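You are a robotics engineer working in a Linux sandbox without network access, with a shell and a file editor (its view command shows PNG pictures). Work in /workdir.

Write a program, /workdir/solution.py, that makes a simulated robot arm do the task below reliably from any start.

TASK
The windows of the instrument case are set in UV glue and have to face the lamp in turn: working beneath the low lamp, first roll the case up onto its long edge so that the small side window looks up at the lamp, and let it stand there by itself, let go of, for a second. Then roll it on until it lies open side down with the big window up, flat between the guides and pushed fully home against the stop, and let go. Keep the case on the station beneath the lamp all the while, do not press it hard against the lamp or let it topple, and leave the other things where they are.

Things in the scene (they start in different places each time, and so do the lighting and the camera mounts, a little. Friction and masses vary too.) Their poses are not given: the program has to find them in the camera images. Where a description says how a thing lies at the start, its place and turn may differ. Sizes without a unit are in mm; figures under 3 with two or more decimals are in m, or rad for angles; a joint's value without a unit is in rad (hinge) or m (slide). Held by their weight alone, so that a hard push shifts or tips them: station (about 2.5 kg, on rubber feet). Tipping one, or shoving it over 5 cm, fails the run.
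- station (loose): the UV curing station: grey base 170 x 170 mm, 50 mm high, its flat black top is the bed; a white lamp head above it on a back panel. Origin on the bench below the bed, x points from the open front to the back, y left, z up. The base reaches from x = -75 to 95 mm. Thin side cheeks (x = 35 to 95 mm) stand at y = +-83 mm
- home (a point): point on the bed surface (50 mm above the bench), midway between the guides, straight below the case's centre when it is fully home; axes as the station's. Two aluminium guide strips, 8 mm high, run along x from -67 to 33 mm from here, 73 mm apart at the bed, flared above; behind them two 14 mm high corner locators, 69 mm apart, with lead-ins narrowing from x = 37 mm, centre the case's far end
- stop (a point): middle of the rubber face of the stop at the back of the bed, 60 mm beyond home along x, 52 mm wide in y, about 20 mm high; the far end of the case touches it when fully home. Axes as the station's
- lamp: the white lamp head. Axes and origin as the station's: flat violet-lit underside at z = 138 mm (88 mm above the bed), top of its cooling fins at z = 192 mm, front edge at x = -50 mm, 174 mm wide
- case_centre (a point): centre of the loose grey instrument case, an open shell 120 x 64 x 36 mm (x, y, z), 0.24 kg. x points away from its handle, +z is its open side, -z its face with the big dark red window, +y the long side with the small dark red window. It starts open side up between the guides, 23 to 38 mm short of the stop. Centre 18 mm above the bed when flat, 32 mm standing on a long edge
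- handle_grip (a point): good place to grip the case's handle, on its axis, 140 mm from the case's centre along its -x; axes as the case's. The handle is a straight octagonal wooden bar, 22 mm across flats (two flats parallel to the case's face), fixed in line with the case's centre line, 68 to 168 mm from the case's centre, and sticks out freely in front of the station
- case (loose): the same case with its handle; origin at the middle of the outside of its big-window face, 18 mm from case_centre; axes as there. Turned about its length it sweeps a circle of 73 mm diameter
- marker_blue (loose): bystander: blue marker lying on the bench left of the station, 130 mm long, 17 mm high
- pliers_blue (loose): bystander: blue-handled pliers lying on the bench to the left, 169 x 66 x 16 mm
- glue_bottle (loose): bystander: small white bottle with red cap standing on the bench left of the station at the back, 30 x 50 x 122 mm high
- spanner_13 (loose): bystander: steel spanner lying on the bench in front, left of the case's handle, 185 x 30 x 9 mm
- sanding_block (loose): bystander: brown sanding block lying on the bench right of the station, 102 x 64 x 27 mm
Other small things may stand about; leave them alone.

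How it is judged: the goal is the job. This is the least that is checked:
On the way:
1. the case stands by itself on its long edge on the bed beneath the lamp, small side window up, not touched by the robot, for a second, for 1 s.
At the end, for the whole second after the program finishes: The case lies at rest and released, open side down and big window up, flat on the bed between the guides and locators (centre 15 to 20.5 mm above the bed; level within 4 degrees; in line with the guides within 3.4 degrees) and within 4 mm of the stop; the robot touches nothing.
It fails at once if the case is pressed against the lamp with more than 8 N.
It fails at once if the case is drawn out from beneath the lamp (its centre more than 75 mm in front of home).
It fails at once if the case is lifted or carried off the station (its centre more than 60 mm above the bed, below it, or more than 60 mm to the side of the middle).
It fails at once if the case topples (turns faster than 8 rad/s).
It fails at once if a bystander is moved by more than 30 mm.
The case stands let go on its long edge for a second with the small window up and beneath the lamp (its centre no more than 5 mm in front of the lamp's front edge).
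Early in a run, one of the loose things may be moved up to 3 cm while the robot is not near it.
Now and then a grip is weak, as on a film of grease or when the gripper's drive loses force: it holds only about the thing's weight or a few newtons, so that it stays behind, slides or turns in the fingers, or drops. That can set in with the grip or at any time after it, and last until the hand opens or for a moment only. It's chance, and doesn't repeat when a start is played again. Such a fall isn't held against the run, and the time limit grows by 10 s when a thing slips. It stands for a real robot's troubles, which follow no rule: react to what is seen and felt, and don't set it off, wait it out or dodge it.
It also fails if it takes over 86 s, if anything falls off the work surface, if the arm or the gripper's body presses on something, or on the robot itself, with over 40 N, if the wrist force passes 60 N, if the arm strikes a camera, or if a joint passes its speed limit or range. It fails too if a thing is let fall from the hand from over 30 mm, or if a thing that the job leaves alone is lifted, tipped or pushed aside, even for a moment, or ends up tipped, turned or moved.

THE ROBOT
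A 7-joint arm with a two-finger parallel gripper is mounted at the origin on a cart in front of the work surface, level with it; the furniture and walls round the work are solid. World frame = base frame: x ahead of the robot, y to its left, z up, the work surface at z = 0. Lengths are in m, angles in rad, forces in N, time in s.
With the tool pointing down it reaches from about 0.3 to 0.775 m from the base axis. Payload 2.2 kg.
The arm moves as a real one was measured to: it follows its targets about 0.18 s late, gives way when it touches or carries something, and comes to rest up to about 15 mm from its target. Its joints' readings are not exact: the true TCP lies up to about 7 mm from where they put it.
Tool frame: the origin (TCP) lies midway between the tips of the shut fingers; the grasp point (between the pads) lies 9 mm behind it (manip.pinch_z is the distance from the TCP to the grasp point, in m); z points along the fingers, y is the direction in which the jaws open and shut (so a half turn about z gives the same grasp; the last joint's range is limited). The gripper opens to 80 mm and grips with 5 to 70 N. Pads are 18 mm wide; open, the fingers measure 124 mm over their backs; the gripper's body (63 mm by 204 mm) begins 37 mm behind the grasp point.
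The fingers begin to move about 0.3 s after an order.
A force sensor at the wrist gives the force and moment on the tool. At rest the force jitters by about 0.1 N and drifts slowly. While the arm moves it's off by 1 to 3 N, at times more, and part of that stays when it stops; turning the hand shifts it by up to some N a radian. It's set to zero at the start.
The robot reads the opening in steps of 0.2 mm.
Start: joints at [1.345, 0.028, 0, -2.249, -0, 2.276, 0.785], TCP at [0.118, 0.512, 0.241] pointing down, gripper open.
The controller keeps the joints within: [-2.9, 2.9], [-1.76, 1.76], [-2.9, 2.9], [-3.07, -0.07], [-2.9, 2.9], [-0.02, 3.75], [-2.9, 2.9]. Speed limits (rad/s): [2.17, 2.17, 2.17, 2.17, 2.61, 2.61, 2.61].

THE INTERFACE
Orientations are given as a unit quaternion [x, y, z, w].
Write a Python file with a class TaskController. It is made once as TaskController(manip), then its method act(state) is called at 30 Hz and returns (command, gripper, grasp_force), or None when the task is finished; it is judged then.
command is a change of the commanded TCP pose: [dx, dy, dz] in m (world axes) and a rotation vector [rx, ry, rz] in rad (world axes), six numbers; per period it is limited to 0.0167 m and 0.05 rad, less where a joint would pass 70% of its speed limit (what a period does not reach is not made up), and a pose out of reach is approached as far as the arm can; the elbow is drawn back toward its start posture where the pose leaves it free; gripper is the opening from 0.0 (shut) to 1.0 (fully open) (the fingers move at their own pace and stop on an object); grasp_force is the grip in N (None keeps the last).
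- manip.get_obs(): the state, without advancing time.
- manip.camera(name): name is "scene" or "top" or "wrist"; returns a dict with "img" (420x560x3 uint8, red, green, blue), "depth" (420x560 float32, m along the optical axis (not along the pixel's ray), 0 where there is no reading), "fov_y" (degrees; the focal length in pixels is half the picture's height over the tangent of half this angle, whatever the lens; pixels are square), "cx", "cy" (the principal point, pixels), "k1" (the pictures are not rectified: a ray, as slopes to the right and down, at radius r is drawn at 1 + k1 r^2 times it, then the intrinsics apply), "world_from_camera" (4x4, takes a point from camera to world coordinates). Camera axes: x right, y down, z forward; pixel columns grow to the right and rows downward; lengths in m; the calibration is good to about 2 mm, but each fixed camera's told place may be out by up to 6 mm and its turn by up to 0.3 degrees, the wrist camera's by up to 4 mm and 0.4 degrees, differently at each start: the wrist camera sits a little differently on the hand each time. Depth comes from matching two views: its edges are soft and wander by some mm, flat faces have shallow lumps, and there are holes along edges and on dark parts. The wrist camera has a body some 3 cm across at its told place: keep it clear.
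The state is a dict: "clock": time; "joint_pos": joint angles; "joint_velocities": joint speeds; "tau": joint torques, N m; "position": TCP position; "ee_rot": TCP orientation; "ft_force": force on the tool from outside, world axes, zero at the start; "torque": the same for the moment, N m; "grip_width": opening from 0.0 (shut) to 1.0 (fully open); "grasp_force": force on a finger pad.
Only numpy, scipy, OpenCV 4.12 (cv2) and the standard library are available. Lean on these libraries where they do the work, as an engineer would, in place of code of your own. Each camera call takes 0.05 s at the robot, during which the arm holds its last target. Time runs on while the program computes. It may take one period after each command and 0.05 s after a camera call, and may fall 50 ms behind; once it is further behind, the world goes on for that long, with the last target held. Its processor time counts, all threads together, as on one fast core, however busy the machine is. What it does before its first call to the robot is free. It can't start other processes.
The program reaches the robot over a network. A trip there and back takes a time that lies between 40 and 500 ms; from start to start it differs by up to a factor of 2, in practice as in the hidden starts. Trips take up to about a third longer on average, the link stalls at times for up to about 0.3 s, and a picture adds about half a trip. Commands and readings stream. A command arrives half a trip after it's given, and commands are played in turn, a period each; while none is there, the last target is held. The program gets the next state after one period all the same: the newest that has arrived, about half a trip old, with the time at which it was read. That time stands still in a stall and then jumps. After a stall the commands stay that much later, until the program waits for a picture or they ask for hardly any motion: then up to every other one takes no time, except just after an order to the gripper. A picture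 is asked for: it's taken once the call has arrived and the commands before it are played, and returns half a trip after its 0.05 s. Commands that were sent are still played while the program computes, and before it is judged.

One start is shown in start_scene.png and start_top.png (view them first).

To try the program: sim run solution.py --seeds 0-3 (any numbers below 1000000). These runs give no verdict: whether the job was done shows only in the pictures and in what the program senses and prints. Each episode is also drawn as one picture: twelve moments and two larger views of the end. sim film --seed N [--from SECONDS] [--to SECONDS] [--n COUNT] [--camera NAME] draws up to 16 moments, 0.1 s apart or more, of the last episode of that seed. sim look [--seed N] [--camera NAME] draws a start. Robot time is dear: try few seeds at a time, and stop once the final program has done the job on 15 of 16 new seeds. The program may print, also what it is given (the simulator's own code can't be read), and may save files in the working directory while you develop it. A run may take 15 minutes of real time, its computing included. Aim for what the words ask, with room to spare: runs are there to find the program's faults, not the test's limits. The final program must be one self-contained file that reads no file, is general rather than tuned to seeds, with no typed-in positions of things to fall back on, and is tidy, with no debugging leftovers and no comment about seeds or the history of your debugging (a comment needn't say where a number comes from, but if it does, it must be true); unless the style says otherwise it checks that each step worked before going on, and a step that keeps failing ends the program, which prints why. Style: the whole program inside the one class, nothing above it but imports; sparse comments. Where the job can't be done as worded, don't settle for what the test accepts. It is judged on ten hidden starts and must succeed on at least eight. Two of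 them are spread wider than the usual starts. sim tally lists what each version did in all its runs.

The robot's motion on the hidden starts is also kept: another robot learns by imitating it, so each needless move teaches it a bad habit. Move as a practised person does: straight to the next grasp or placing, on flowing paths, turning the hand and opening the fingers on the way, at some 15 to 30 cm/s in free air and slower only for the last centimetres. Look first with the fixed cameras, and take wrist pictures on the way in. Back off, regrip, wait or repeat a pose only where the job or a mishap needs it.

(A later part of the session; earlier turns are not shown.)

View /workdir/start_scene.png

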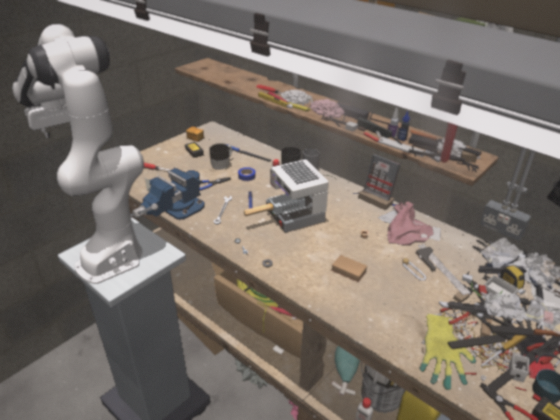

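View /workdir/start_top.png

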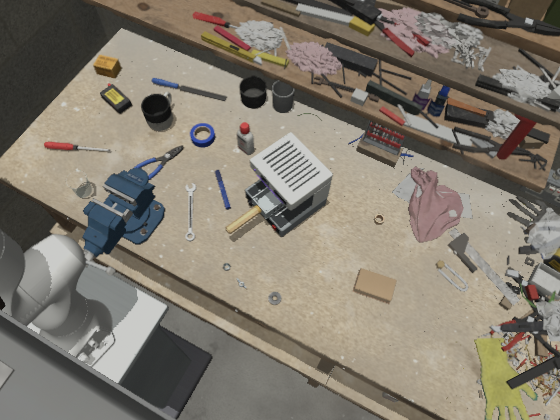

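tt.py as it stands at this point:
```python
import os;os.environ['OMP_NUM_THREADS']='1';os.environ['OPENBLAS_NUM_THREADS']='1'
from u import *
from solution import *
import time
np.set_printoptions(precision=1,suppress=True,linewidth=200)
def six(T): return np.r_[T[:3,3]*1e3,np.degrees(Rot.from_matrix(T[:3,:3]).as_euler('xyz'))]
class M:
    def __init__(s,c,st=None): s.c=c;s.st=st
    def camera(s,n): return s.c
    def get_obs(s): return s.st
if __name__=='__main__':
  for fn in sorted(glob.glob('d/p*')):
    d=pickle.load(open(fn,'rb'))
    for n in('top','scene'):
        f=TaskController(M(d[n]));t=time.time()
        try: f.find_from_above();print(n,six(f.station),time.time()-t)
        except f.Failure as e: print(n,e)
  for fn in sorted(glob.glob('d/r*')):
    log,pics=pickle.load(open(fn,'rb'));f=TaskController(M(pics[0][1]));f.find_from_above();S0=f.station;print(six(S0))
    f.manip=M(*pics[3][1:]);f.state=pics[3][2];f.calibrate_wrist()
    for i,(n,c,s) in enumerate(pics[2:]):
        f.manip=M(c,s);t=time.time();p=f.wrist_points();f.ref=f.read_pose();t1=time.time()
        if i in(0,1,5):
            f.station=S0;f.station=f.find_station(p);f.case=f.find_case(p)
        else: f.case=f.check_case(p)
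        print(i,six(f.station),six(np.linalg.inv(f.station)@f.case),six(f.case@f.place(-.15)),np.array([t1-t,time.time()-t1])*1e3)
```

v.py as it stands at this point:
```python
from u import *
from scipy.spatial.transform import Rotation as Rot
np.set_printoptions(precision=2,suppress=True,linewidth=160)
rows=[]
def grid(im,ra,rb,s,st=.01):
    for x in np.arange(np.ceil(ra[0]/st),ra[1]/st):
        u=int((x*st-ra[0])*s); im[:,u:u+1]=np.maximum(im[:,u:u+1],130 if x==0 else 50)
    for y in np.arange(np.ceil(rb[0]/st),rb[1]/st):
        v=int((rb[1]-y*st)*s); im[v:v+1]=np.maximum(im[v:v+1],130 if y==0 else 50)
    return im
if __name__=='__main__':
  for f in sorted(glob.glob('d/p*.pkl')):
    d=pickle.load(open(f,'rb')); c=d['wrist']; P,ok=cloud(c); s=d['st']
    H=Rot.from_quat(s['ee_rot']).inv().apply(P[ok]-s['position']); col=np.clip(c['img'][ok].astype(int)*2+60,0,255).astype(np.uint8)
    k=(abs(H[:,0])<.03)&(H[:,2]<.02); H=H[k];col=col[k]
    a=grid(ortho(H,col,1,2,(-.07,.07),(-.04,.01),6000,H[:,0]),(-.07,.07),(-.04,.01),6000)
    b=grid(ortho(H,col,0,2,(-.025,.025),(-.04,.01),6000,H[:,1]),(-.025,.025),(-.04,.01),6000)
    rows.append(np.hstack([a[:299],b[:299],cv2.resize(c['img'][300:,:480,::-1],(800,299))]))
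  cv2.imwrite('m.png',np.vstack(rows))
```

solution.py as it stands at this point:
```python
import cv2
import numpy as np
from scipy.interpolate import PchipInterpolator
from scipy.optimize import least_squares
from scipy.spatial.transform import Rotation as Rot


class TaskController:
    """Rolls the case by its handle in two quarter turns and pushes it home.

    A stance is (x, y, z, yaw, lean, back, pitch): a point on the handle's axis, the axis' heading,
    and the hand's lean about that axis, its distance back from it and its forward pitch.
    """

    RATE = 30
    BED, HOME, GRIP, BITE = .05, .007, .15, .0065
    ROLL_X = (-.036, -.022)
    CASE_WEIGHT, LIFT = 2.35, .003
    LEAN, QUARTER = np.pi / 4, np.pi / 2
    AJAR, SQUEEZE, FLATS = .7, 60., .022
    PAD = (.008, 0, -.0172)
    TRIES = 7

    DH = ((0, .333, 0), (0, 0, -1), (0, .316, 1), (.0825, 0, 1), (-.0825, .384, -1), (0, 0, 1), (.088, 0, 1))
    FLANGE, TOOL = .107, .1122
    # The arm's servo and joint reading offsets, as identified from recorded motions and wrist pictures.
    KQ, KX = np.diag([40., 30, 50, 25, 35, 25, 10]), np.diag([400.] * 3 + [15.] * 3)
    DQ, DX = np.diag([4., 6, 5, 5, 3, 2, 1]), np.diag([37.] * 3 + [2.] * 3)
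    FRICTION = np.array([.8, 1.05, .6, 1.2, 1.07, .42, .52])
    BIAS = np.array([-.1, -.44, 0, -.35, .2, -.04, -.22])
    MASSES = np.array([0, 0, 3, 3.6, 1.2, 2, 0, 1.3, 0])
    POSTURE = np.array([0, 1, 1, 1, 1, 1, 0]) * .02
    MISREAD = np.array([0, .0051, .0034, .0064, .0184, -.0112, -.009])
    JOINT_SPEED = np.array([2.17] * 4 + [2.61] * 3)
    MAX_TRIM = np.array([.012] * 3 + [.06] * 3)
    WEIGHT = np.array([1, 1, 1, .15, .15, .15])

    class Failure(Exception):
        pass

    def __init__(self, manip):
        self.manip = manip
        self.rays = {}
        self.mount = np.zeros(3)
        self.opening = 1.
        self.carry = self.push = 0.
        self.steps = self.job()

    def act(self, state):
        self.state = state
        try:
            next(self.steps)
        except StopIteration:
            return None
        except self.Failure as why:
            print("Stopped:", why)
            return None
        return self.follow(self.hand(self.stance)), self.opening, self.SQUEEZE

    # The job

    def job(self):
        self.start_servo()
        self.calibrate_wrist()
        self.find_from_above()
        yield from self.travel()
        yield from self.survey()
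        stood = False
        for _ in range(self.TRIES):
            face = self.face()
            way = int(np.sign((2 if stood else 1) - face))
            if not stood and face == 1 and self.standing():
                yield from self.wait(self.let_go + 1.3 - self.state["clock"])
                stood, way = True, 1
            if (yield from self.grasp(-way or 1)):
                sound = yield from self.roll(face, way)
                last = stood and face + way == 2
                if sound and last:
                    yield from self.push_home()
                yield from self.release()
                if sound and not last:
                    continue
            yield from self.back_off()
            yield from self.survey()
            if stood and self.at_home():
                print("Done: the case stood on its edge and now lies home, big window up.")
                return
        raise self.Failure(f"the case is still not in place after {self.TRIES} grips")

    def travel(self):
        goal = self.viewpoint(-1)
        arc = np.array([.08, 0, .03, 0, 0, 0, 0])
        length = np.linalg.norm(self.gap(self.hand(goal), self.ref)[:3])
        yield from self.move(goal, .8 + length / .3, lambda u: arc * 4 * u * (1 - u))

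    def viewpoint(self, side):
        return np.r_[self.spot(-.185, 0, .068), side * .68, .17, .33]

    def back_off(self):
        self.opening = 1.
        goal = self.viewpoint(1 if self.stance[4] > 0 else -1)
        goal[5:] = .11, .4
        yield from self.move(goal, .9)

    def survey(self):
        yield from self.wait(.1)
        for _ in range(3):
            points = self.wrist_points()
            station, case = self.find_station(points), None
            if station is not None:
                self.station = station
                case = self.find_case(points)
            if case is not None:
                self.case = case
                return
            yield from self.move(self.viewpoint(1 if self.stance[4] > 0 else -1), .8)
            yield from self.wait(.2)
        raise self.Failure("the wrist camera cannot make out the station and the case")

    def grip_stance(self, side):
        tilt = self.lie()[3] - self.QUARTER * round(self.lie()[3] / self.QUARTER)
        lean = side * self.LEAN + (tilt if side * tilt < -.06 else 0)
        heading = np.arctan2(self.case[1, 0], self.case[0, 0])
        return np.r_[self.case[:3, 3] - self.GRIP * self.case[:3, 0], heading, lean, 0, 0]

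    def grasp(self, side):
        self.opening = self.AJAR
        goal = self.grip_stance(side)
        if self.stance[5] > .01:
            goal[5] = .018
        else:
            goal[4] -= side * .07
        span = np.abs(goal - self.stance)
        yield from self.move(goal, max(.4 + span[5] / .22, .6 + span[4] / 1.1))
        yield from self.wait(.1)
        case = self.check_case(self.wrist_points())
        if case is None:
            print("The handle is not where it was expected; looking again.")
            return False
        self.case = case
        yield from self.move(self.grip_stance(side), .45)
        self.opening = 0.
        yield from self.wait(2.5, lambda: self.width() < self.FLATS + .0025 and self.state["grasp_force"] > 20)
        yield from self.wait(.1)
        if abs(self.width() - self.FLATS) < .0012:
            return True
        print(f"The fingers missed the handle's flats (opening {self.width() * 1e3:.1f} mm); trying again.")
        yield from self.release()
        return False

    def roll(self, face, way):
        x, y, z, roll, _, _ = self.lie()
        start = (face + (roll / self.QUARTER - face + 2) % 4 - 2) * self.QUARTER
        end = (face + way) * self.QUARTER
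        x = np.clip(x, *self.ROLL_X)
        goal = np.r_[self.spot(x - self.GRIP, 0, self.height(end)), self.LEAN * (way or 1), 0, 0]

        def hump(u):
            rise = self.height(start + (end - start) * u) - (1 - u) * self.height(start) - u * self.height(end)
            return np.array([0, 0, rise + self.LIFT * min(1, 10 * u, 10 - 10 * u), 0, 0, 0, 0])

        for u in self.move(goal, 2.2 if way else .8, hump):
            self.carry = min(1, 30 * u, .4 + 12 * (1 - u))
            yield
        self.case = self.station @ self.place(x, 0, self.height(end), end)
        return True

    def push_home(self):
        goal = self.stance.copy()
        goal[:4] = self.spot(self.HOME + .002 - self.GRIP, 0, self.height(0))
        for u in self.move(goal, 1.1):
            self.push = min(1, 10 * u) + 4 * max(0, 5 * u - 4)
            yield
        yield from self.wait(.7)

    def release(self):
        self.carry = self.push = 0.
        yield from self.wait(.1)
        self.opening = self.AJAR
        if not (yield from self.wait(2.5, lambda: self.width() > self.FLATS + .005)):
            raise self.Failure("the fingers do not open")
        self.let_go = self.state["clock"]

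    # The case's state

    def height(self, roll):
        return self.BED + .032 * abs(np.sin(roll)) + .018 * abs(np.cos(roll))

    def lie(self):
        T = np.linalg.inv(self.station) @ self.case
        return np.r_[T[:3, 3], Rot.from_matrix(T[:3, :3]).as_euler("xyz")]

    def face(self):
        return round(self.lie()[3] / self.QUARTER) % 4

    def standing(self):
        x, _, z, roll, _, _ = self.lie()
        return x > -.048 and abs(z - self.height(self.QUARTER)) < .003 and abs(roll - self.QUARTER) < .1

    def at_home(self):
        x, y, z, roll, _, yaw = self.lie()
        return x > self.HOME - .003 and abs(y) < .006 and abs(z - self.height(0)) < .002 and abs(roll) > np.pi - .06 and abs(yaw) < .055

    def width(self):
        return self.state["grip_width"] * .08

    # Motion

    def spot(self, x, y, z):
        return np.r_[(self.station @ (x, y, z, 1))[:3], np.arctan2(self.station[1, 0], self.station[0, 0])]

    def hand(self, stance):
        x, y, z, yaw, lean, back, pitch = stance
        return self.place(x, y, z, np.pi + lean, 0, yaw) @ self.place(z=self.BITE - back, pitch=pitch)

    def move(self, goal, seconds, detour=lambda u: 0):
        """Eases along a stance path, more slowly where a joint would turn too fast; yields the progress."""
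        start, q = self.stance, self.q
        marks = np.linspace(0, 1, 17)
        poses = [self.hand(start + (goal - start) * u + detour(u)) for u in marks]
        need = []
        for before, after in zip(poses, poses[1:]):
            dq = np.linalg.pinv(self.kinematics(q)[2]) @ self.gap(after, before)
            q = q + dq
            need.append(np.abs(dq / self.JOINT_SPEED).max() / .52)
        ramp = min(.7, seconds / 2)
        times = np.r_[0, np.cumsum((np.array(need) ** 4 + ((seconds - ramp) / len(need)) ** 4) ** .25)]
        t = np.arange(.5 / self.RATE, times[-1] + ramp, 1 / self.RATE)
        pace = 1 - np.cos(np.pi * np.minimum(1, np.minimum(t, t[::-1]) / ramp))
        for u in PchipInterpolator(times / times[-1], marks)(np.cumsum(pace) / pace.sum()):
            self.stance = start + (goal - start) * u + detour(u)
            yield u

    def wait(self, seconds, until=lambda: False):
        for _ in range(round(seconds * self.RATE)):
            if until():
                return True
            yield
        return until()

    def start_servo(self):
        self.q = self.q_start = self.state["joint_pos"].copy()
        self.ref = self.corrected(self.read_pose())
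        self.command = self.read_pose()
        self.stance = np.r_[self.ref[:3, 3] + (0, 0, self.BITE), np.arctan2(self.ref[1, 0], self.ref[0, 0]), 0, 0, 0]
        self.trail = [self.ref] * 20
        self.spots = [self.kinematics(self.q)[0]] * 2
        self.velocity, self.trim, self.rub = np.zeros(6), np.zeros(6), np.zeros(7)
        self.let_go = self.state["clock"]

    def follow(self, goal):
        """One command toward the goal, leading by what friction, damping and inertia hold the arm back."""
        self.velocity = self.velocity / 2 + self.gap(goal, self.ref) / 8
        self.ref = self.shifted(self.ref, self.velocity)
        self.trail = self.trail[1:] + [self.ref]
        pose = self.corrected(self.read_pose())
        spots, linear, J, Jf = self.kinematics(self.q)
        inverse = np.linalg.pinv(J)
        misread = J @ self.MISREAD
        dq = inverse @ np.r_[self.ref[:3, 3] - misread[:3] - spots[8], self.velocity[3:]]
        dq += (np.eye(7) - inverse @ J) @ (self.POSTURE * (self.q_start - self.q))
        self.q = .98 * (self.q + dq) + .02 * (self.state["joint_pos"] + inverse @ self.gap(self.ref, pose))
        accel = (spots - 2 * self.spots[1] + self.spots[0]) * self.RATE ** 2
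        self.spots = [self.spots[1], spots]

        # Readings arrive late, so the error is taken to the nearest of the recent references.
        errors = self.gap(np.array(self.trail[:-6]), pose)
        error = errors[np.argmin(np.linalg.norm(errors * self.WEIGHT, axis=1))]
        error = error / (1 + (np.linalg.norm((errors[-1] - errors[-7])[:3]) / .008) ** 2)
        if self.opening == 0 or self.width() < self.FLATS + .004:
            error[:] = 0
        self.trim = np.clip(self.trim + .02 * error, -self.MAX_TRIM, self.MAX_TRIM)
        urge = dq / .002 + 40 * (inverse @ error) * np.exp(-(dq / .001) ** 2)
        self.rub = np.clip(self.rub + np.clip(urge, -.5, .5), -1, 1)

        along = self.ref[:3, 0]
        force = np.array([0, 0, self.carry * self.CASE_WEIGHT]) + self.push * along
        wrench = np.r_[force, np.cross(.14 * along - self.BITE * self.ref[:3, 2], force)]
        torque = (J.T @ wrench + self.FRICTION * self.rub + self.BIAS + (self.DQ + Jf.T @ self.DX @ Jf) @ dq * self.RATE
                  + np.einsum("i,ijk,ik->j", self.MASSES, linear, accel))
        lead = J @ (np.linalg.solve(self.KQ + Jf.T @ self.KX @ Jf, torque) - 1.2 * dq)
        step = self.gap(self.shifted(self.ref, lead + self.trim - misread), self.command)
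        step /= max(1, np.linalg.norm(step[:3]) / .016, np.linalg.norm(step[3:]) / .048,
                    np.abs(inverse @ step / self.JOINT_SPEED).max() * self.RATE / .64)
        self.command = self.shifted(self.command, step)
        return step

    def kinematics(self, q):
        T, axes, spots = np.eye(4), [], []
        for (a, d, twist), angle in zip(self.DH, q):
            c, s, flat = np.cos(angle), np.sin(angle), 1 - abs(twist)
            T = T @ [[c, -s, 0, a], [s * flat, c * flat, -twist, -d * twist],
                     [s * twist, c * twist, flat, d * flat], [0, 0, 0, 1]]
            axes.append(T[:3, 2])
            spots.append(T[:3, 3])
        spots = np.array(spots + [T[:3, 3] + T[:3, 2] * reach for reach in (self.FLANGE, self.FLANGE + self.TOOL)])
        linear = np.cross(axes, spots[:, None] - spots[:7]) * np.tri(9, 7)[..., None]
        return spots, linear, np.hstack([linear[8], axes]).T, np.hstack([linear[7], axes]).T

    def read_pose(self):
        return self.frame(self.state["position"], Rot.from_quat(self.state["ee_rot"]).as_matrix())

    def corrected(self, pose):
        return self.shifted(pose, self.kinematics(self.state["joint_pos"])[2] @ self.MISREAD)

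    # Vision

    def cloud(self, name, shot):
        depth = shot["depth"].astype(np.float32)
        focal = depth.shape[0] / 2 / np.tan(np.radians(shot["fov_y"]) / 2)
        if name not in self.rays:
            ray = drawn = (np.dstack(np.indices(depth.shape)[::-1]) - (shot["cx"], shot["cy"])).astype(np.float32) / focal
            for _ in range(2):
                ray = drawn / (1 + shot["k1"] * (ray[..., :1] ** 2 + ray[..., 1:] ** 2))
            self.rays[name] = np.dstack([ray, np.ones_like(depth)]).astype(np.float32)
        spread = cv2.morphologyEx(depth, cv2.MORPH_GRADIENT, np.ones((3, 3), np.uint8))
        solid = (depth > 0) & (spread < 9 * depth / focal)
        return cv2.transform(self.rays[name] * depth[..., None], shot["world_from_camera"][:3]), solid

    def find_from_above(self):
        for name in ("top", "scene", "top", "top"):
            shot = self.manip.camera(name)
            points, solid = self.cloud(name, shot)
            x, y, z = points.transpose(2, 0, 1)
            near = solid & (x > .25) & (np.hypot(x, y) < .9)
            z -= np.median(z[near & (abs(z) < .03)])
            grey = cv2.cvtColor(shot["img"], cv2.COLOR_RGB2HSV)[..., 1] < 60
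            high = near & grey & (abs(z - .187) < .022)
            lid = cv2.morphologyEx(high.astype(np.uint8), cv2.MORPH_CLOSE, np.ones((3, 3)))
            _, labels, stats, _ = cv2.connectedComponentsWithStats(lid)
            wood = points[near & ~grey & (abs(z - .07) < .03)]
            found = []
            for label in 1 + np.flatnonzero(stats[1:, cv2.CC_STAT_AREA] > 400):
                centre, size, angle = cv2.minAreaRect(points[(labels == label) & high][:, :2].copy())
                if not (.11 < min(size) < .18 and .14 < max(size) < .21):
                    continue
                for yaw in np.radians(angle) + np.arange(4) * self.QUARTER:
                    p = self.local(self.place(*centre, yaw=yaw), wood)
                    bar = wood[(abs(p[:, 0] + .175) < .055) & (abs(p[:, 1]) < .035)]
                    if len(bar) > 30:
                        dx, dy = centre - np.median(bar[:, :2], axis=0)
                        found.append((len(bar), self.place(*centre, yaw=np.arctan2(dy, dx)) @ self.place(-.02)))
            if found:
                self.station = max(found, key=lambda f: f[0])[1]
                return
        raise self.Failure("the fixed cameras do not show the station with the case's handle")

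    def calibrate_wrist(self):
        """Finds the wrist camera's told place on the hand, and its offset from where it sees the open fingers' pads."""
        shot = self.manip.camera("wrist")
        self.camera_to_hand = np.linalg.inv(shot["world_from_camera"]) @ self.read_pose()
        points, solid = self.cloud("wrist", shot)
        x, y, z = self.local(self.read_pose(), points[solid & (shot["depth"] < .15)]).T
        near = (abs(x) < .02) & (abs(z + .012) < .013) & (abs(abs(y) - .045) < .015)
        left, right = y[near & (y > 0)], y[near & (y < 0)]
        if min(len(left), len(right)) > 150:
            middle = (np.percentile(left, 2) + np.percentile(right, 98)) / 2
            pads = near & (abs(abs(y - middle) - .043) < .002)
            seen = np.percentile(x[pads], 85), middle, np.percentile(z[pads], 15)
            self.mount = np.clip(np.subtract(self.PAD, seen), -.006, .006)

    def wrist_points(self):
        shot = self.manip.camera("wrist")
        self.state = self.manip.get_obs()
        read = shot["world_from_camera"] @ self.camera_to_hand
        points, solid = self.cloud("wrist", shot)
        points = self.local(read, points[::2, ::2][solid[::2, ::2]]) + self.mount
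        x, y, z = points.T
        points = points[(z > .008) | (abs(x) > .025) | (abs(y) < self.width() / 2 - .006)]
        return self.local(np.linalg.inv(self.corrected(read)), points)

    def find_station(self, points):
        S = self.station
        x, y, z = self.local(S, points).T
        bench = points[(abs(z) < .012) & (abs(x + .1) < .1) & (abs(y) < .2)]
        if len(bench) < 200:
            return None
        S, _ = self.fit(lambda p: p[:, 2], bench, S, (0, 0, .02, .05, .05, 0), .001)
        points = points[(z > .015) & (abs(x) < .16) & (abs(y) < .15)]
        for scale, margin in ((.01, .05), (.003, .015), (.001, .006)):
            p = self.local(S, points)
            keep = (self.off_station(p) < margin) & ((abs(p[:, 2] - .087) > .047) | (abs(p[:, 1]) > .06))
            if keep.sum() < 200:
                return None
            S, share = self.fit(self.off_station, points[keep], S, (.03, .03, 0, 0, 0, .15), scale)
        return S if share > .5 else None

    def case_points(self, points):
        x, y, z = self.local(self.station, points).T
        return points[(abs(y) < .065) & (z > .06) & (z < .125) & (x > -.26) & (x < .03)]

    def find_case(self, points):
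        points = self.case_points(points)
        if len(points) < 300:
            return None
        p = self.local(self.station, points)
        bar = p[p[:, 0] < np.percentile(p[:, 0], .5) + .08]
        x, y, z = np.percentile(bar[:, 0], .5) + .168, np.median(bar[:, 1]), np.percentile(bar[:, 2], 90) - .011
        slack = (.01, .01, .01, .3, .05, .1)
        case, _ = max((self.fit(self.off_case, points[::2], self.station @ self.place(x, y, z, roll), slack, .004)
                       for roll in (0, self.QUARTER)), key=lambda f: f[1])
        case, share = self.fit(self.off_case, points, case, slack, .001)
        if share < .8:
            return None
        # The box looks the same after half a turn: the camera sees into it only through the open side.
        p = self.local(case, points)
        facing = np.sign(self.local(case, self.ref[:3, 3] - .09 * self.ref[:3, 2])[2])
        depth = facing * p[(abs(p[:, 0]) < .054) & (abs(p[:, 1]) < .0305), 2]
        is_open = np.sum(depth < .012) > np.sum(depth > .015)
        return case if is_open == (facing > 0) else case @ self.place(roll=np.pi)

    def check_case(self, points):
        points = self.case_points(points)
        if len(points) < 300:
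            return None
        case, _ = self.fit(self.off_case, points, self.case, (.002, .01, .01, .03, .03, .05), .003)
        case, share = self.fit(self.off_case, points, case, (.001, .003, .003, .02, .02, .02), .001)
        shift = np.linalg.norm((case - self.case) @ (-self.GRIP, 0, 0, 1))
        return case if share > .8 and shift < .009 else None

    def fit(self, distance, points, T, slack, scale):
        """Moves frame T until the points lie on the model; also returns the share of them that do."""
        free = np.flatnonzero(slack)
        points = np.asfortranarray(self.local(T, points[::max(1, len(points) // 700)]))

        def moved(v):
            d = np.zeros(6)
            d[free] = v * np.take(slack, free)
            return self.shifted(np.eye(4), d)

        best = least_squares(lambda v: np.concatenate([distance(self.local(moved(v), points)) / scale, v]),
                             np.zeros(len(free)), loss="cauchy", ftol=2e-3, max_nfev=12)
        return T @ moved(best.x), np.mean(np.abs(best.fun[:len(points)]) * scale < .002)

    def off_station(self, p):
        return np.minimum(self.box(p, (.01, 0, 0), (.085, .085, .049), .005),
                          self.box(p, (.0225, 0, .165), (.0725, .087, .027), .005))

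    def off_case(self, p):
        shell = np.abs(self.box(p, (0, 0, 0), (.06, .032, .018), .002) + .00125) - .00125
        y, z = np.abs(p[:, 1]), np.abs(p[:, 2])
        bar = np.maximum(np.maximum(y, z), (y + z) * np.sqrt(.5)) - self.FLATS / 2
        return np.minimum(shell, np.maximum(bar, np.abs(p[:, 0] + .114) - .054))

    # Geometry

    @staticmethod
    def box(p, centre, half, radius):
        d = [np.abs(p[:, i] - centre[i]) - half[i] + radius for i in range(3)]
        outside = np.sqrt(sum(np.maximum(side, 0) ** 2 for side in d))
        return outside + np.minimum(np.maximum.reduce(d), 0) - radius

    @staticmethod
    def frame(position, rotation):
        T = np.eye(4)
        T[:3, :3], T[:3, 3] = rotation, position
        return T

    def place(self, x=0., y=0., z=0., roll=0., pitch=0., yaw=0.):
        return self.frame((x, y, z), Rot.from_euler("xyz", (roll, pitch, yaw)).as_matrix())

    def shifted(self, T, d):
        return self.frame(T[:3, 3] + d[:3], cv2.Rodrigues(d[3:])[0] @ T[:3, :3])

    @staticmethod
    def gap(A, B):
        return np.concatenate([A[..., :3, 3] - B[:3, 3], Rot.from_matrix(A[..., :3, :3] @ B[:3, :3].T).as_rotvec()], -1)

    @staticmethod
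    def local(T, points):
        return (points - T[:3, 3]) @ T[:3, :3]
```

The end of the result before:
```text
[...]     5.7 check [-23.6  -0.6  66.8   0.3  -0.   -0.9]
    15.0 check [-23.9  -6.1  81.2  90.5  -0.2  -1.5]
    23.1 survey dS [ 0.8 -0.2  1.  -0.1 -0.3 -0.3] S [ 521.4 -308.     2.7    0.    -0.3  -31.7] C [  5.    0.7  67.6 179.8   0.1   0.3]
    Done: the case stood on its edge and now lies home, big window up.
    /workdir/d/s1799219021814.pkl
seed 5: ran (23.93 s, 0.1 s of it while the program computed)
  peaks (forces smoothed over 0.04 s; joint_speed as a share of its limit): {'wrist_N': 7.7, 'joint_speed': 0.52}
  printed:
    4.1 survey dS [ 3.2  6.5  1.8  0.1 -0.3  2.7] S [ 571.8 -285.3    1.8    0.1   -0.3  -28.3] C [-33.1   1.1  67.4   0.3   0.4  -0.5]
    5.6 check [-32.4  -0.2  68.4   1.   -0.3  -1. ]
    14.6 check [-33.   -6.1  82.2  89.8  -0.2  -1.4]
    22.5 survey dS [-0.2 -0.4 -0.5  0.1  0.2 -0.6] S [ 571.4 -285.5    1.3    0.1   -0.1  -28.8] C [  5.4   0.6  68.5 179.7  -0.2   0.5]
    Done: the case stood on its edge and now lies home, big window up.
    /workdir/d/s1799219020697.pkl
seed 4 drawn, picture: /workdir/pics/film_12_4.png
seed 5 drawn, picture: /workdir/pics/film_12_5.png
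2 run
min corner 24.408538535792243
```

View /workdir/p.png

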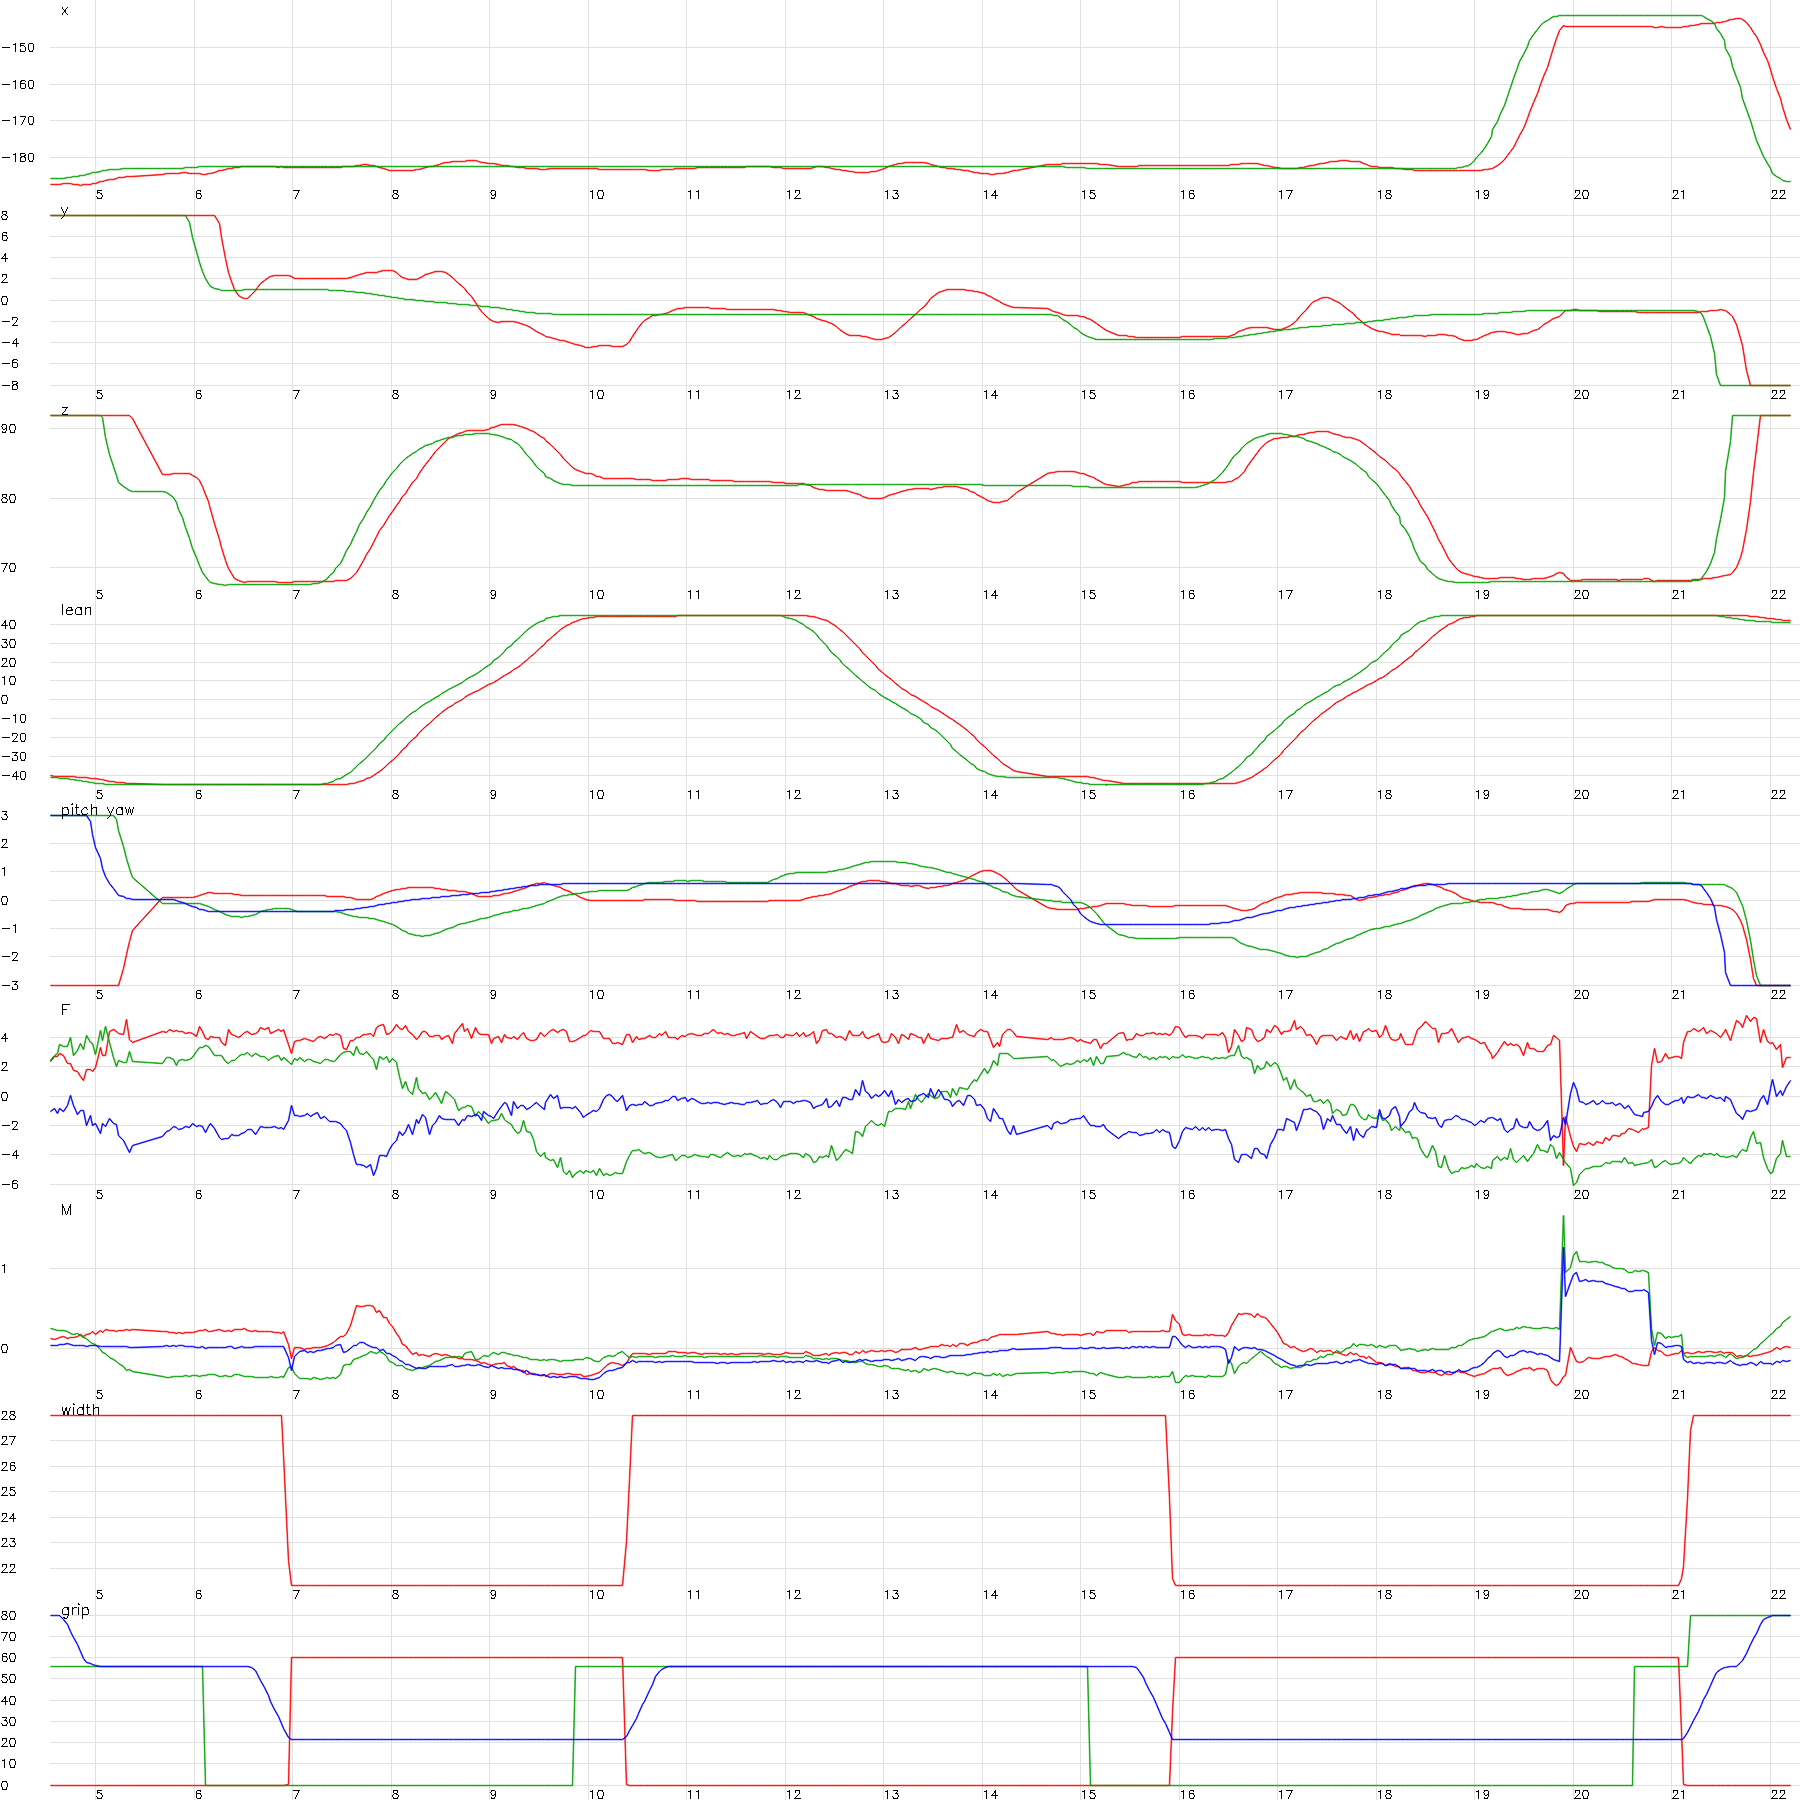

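```bash
cd /workdir; cat > v5.py <<'E'
from tt import *
from v import grid
rows=[]
for fn in sorted(glob.glob('d/s*'))[-3:]:
    log,pics,S=pickle.load(open(fn,'rb'))
    f=TaskController(M(*pics[0][1:3]));f.state=pics[0][2];f.calibrate_wrist()
    c=pics[4][1];f.state=pics[4][2];C=pics[4][4]
    read=c['world_from_camera']@f.camera_to_hand;p,ok=f.cloud('wrist',c);row=[]
    for o in(ok,c['depth']>0):
        P=f.local(C,f.local(np.linalg.inv(f.corrected(read)),f.local(read,p[o])+f.mount));col=np.clip(c['img'][o][:,::-1].astype(int)*1.3+50,0,255).astype(np.uint8)
        k=(P[:,0]>-.064);P=P[k];col=col[k];r=(-.05,.05);rx=(-.07,-.04)
        row+=[grid(ortho(P,col,1,2,r,r,4000,P[:,0]),r,r,4000),grid(ortho(P,col,0,2,rx,r,4000,P[:,0]),rx,r,4000)]
    rows.append(np.hstack(row+[c['img'][:400,:,::-1]]))
cv2.imwrite('m.png',np.vstack(rows))
E
python3 v5.py
```

View /workdir/m.png

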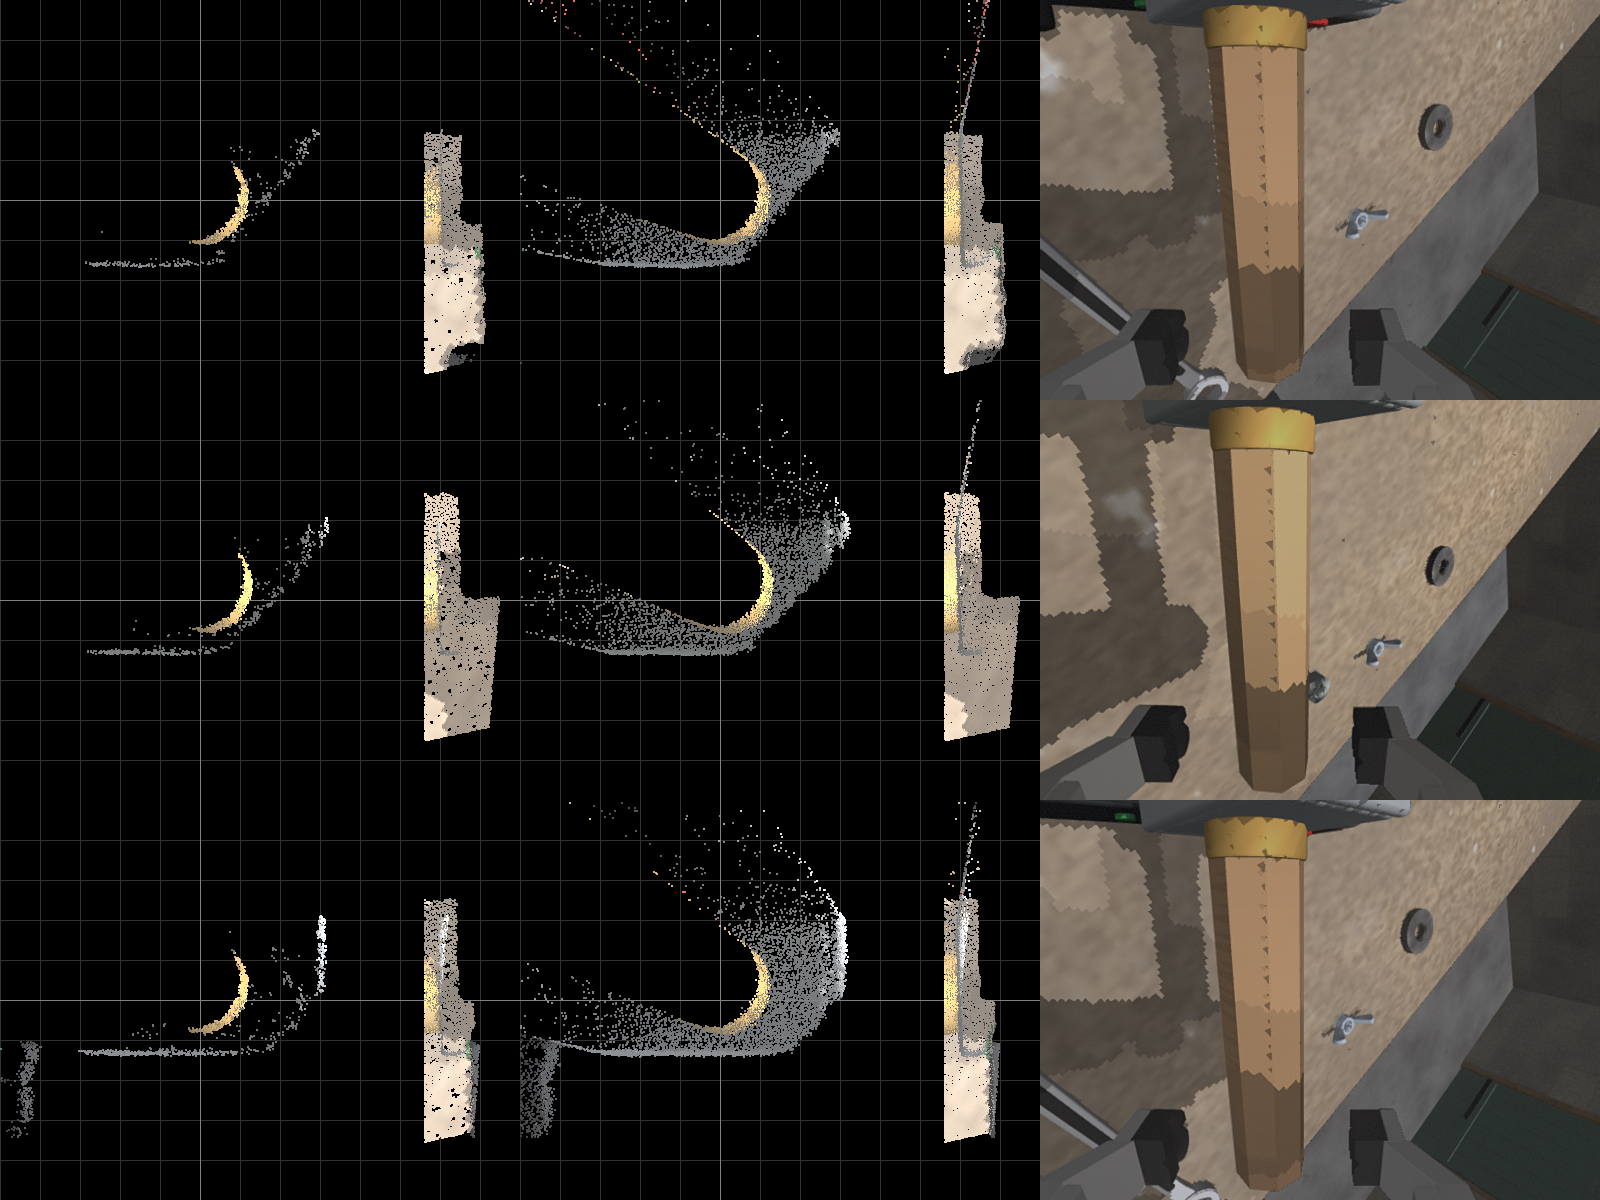

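```bash
cd /workdir; cat > ed.py <<'E'
s=open('solution.py').read()
def rep(a,b):
    global s
    assert a in s,a
    s=s.replace(a,b)
def block(a,b,new):
    global s
    i=s.index(a);j=s.index(b,i);s=s[:i]+new+s[j:]
def save(): open('solution.py','w').write(s);open('dev.py','w').write(s+open('tail.py').read())
E
cat >> tail.py <<'E'
    def release(s,*a):
        L=[]
        for l in s.log[::-1]:
            if l[3]>0: break
            L.append((l[0]['grip_width']*80,l[0]['grasp_force']))
        L=np.array(L[::-1]).reshape(-1,2);i=np.flatnonzero(L[:,0]<23)
        if len(i): L=L[i[0]+3:]
        if len(L): print('%.1f release: width %.1f..%.1f force %.0f..%.0f'%(s.state['clock'],L[:,0].min(),L[:,0].max(),L[:,1].min(),L[:,1].max()))
        yield from super().release(*a)
E
python3 - <<'E'
exec(open('ed.py').read())
rep(".05, .007, .15",".05, .005, .15")
block("        stood = False\n","                last = stood",'''        self.stood = False
        for _ in range(self.TRIES):
            face = self.face()
            way = int(np.sign((2 if self.stood or self.standing() else 1) - face))
            if (yield from self.grasp(-way or 1)):
                sound = yield from self.roll(face, way)
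''')
rep("last = stood and","last = self.stood and");rep("if stood and self.at_home","if self.stood and self.at_home")
rep("""        self.case = case
        yield from self.move(self.grip_stance(side), .45)
        self.opening = 0.
""","""        self.case = case
        if self.standing() and not self.stood:
            yield from self.wait(self.let_go + 1.3 - self.state["clock"])
            self.stood = True
        for u in self.move(self.grip_stance(side), .45):
            if u > .5:
                self.opening = 0.
            yield
""")
rep("goal[5] = .018","goal[5] = .015")
rep("""        yield from self.wait(.1)
        if abs(self.width""","        if abs(self.width")
rep("        self.carry = self.push = 0.\n        yield from self.wait(.1)\n","        self.carry = self.push = 0.\n")
block("        goal[:4] = self.spot(self.HOME","    def release",'''        goal[:4] = self.spot(self.HOME + .001 - self.GRIP, 0, self.height(0))
        for u in self.move(goal, 1.1):
            self.push = min(.8, 10 * u)
            yield
        for self.push in np.linspace(self.push, 5, 8):
            yield
        yield from self.wait(.4)

''')
save()
E
sim run dev.py --seeds 10-17
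```

```text
seed 10: ran (22.16 s, 0.06 s of it while the program computed)
  peaks (forces smoothed over 0.04 s; joint_speed as a share of its limit): {'wrist_N': 5.64, 'joint_speed': 0.52}
  printed:
    4.4 survey dS [ 3.2  5.6  2.1  0.1 -0.1  3.6] S [ 542.9 -351.8    2.1    0.1   -0.1  -26.9] C [-29.    3.5  67.2  -0.9   0.4   1.3]
    6.0 check [-28.9  -0.6  67.4   1.   -0.2   0.1]
    9.8 release: width 21.3..21.3 force 60..60
    13.3 check [-29.7  -4.3  81.   90.   -0.   -1.1]
    18.8 release: width 21.3..21.3 force 60..60
    20.7 survey dS [-1.  -0.5  0.6 -0.1 -0.2 -0.8] S [ 541.8 -351.8    2.7    0.1   -0.3  -27.7] C [  4.8   1.5  68.3 180.   -0.2   1. ]
    Done: the case stood on its edge and now lies home, big window up.
    /workdir/d/s1799219282573.pkl
seed 11: ran (22.39 s, 0.06 s of it while the program computed)
  peaks (forces smoothed over 0.04 s; joint_speed as a share of its limit): {'wrist_N': 5.44, 'joint_speed': 0.59}
  printed:
    3.8 survey dS [11.5 11.4  1.4 -0.2 -0.2  3.1] S [ 551.3 -203.4    1.4   -0.2   -0.2  -32.5] C [-30.8   2.8  67.6   0.4   0.5  -0.7]
    5.3 check [-30.1   3.1  67.8   1.3  -0.1  -0.8]
    9.4 release: width 21.3..21.3 force 60..60
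    13.1 check [-33.4  -6.1  81.7  89.8  -0.   -0.9]
    19.0 release: width 21.3..21.3 force 60..60
    21.0 survey dS [ 0.3  0.4 -0.6 -0.   0.1 -0.6] S [ 551.8 -203.3    0.8   -0.2   -0.2  -33.1] C [  5.1   0.   68.5 179.9   0.1   0.5]
    Done: the case stood on its edge and now lies home, big window up.
    /workdir/d/s1799219293660.pkl
seed 12: ran (22.42 s, 0.06 s of it while the program computed)
  peaks (forces smoothed over 0.04 s; joint_speed as a share of its limit): {'wrist_N': 6.17, 'joint_speed': 0.52}
  printed:
    4.4 survey dS [ 6.2  3.2 -0.2  0.2 -0.2  2.6] S [ 585.8 -286.1   -0.2    0.2   -0.2  -16.5] C [-31.    1.2  68.1   1.3   0.4  -0.3]
    6.0 check [-31.9   0.1  69.7   0.7  -0.2  -0.8]
    9.8 release: width 21.3..21.3 force 60..60
    13.4 check [-31.3  -6.4  84.2  90.4  -0.4  -1.4]
    18.9 release: width 21.3..21.3 force 60..60
    21.0 survey dS [-1.2 -0.4  0.6 -0.   0.1 -0.7] S [ 584.5 -286.1    0.4    0.2   -0.1  -17.2] C [   4.8    1.7   69.2 -180.    -0.1    0.6]
    Done: the case stood on its edge and now lies home, big window up.
    /workdir/d/s1799219284095.pkl
seed 13: ran (33.17 s, 0.07 s of it while the program computed)
  peaks (forces smoothed over 0.04 s; joint_speed as a share of its limit): {'wrist_N': 5.36, 'joint_speed': 0.55}
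  printed:
    4.3 survey dS [ 1.3  2.6  3.4 -0.2 -0.4  4.3] S [ 562.3 -307.1    3.4   -0.2   -0.4  -28.2] C [-31.3   3.1  67.9   1.5  -0.   -1.2]
    5.8 check [-32.1   2.2  66.9   1.1  -0.1  -1.3]
    9.7 release: width 0.5..21.8 force 0..60
    13.8 check None
    The handle is not where it was expected; looking again.
    15.1 survey dS [-0.4 -2.3 -0.4 -0.  -0.  -0.5] S [ 560.9 -309.     3.    -0.2   -0.5  -28.7] C [-32.5   4.2  67.6   0.2   0.2   4. ]
    16.4 check [-33.2   3.7  67.3   1.1  -0.1   3.6]
    20.2 release: width 21.3..21.3 force 60..60
    24.0 check [-34.5  -4.2  81.4  89.6  -0.1  -0.9]
    29.5 release: width 21.3..21.3 force 60..60
    31.7 survey dS [-0.7  1.  -0.8  0.   0.1 -0.4] S [ 560.8 -307.7    2.2   -0.2   -0.3  -29.1] C [  5.1  -3.2  68.3 179.8  -0.2  -0. ]
    Done: the case stood on its edge and now lies home, big window up.
    /workdir/d/s1799219413049.pkl
seed 14: ran (22.03 s, 0.06 s of it while the program computed)
  peaks (forces smoothed over 0.04 s; joint_speed as a share of its limit): {'wrist_N': 5.4, 'joint_speed': 0.53}
  printed:
    4.1 survey dS [15.7  2.8 -0.   0.3 -0.3  1.7] S [ 598.3 -219.9   -0.     0.3   -0.3  -30.2] C [-21.1   1.8  68.    1.2   0.3  -0.4]
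    5.6 check [-21.2   0.7  69.6   0.1  -0.1  -0.7]
    9.5 release: width 21.3..21.3 force 60..60
    13.0 check [-23.2  -8.4  84.2  90.2  -0.3  -1.7]
    18.6 release: width 21.3..21.3 force 60..60
    20.6 survey dS [ 0.3 -0.3  1.4  0.  -0.1 -0.7] S [ 598.4 -220.3    1.4    0.3   -0.4  -30.9] C [  4.9   1.5  69.  179.6  -0.2   0.8]
    Done: the case stood on its edge and now lies home, big window up.
    /workdir/d/s1799219457217.pkl
seed 15: ran (28.52 s, 0.07 s of it while the program computed)
  peaks (forces smoothed over 0.04 s; joint_speed as a share of its limit): {'wrist_N': 5.03, 'joint_speed': 0.54}
  printed:
    4.0 survey dS [5.4 5.4 1.5 0.3 0.1 1. ] S [ 575.2 -274.3    1.5    0.3    0.1  -32.1] C [-23.8   1.   67.9  -1.2   0.   -0. ]
    5.5 check [-23.2  -1.7  67.3  -0.9  -0.2  -0.6]
    9.2 release: width 21.3..21.3 force 60..60
    13.0 check [-24.8  -4.   81.4  89.4  -0.3  -1.2]
    18.4 release: width 21.3..21.3 force 60..60
    20.3 survey dS [ 0.5  0.9  0.6 -0.  -0.  -0.5] S [ 576.1 -273.8    2.2    0.3    0.1  -32.7] C [  5.1  -0.6  69.5 176.5  -0.9   0.5]
    21.5 check [  5.2  -1.3  67.3 179.   -0.2   0.3]
    25.2 release: width 21.3..21.3 force 60..60
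    27.1 survey dS [ 0.2  0.1  0.2 -0.  -0.1  0. ] S [ 576.3 -273.8    2.4    0.2    0.   -32.7] C [  5.1   0.7  68.  179.7  -0.2   0. ]
    Done: the case stood on its edge and now lies home, big window up.
    /workdir/d/s1799219519252.pkl
seed 16: ran (22.06 s, 0.05 s of it while the program computed)
  peaks (forces smoothed over 0.04 s; joint_speed as a share of its limit): {'wrist_N': 5.79, 'joint_speed': 0.55}
  printed:
    4.0 survey dS [ 7.1 10.   0.6 -0.1 -0.1  0.6] S [ 542.6 -263.1    0.6   -0.1   -0.1  -27. ] C [-24.6   0.3  68.5  -0.9   0.1   1.7]
    5.5 check [-23.8  -1.7  68.7   0.1  -0.2   0.7]
    9.4 release: width 21.3..21.3 force 60..60
    13.0 check [-24.6  -7.5  83.   89.9  -0.4  -1.5]
    18.7 release: width 21.3..21.3 force 60..60
    20.6 survey dS [-0.4  0.1 -0.6  0.   0.1 -0.4] S [ 542.3 -262.8   -0.    -0.1    0.   -27.5] C [   5.1    1.6   69.  -179.9   -0.2    0.6]
    Done: the case stood on its edge and now lies home, big window up.
    /workdir/d/s1799219455145.pkl
seed 17: ran (21.36 s, 0.05 s of it while the program computed)
  peaks (forces smoothed over 0.04 s; joint_speed as a share of its limit): {'wrist_N': 5.62, 'joint_speed': 0.51}
  printed:
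    4.0 survey dS [12.8  3.2  2.5 -0.1 -0.4 -0.9] S [ 586.2 -312.9    2.5   -0.1   -0.4  -27.1] C [-29.7   2.7  68.3   0.5   0.1   1.7]
    5.4 check [-30.2   0.   67.9   0.8  -0.2   0.4]
    9.1 release: width 21.3..21.3 force 60..60
    12.6 check [-30.8  -4.7  81.8  89.8  -0.2  -1.3]
    18.0 release: width 21.3..21.3 force 60..60
    20.0 survey dS [-0.7  0.2 -1.3 -0.   0.2 -0.3] S [ 585.7 -312.4    1.2   -0.1   -0.1  -27.4] C [  5.3   0.2  68.5 179.7  -0.1   0.1]
    Done: the case stood on its edge and now lies home, big window up.
    /workdir/d/s1799219566479.pkl
seed 10 drawn, picture: /workdir/pics/film_20_10.png
seed 11 drawn, picture: /workdir/pics/film_20_11.png
seed 12 drawn, picture: /workdir/pics/film_20_12.png
seed 13 drawn, picture: /workdir/pics/film_20_13.png
seed 14 drawn, picture: /workdir/pics/film_20_14.png
seed 15 drawn, picture: /workdir/pics/film_20_15.png
seed 16 drawn, picture: /workdir/pics/film_20_16.png
seed 17 drawn, picture: /workdir/pics/film_20_17.png
8 run
```

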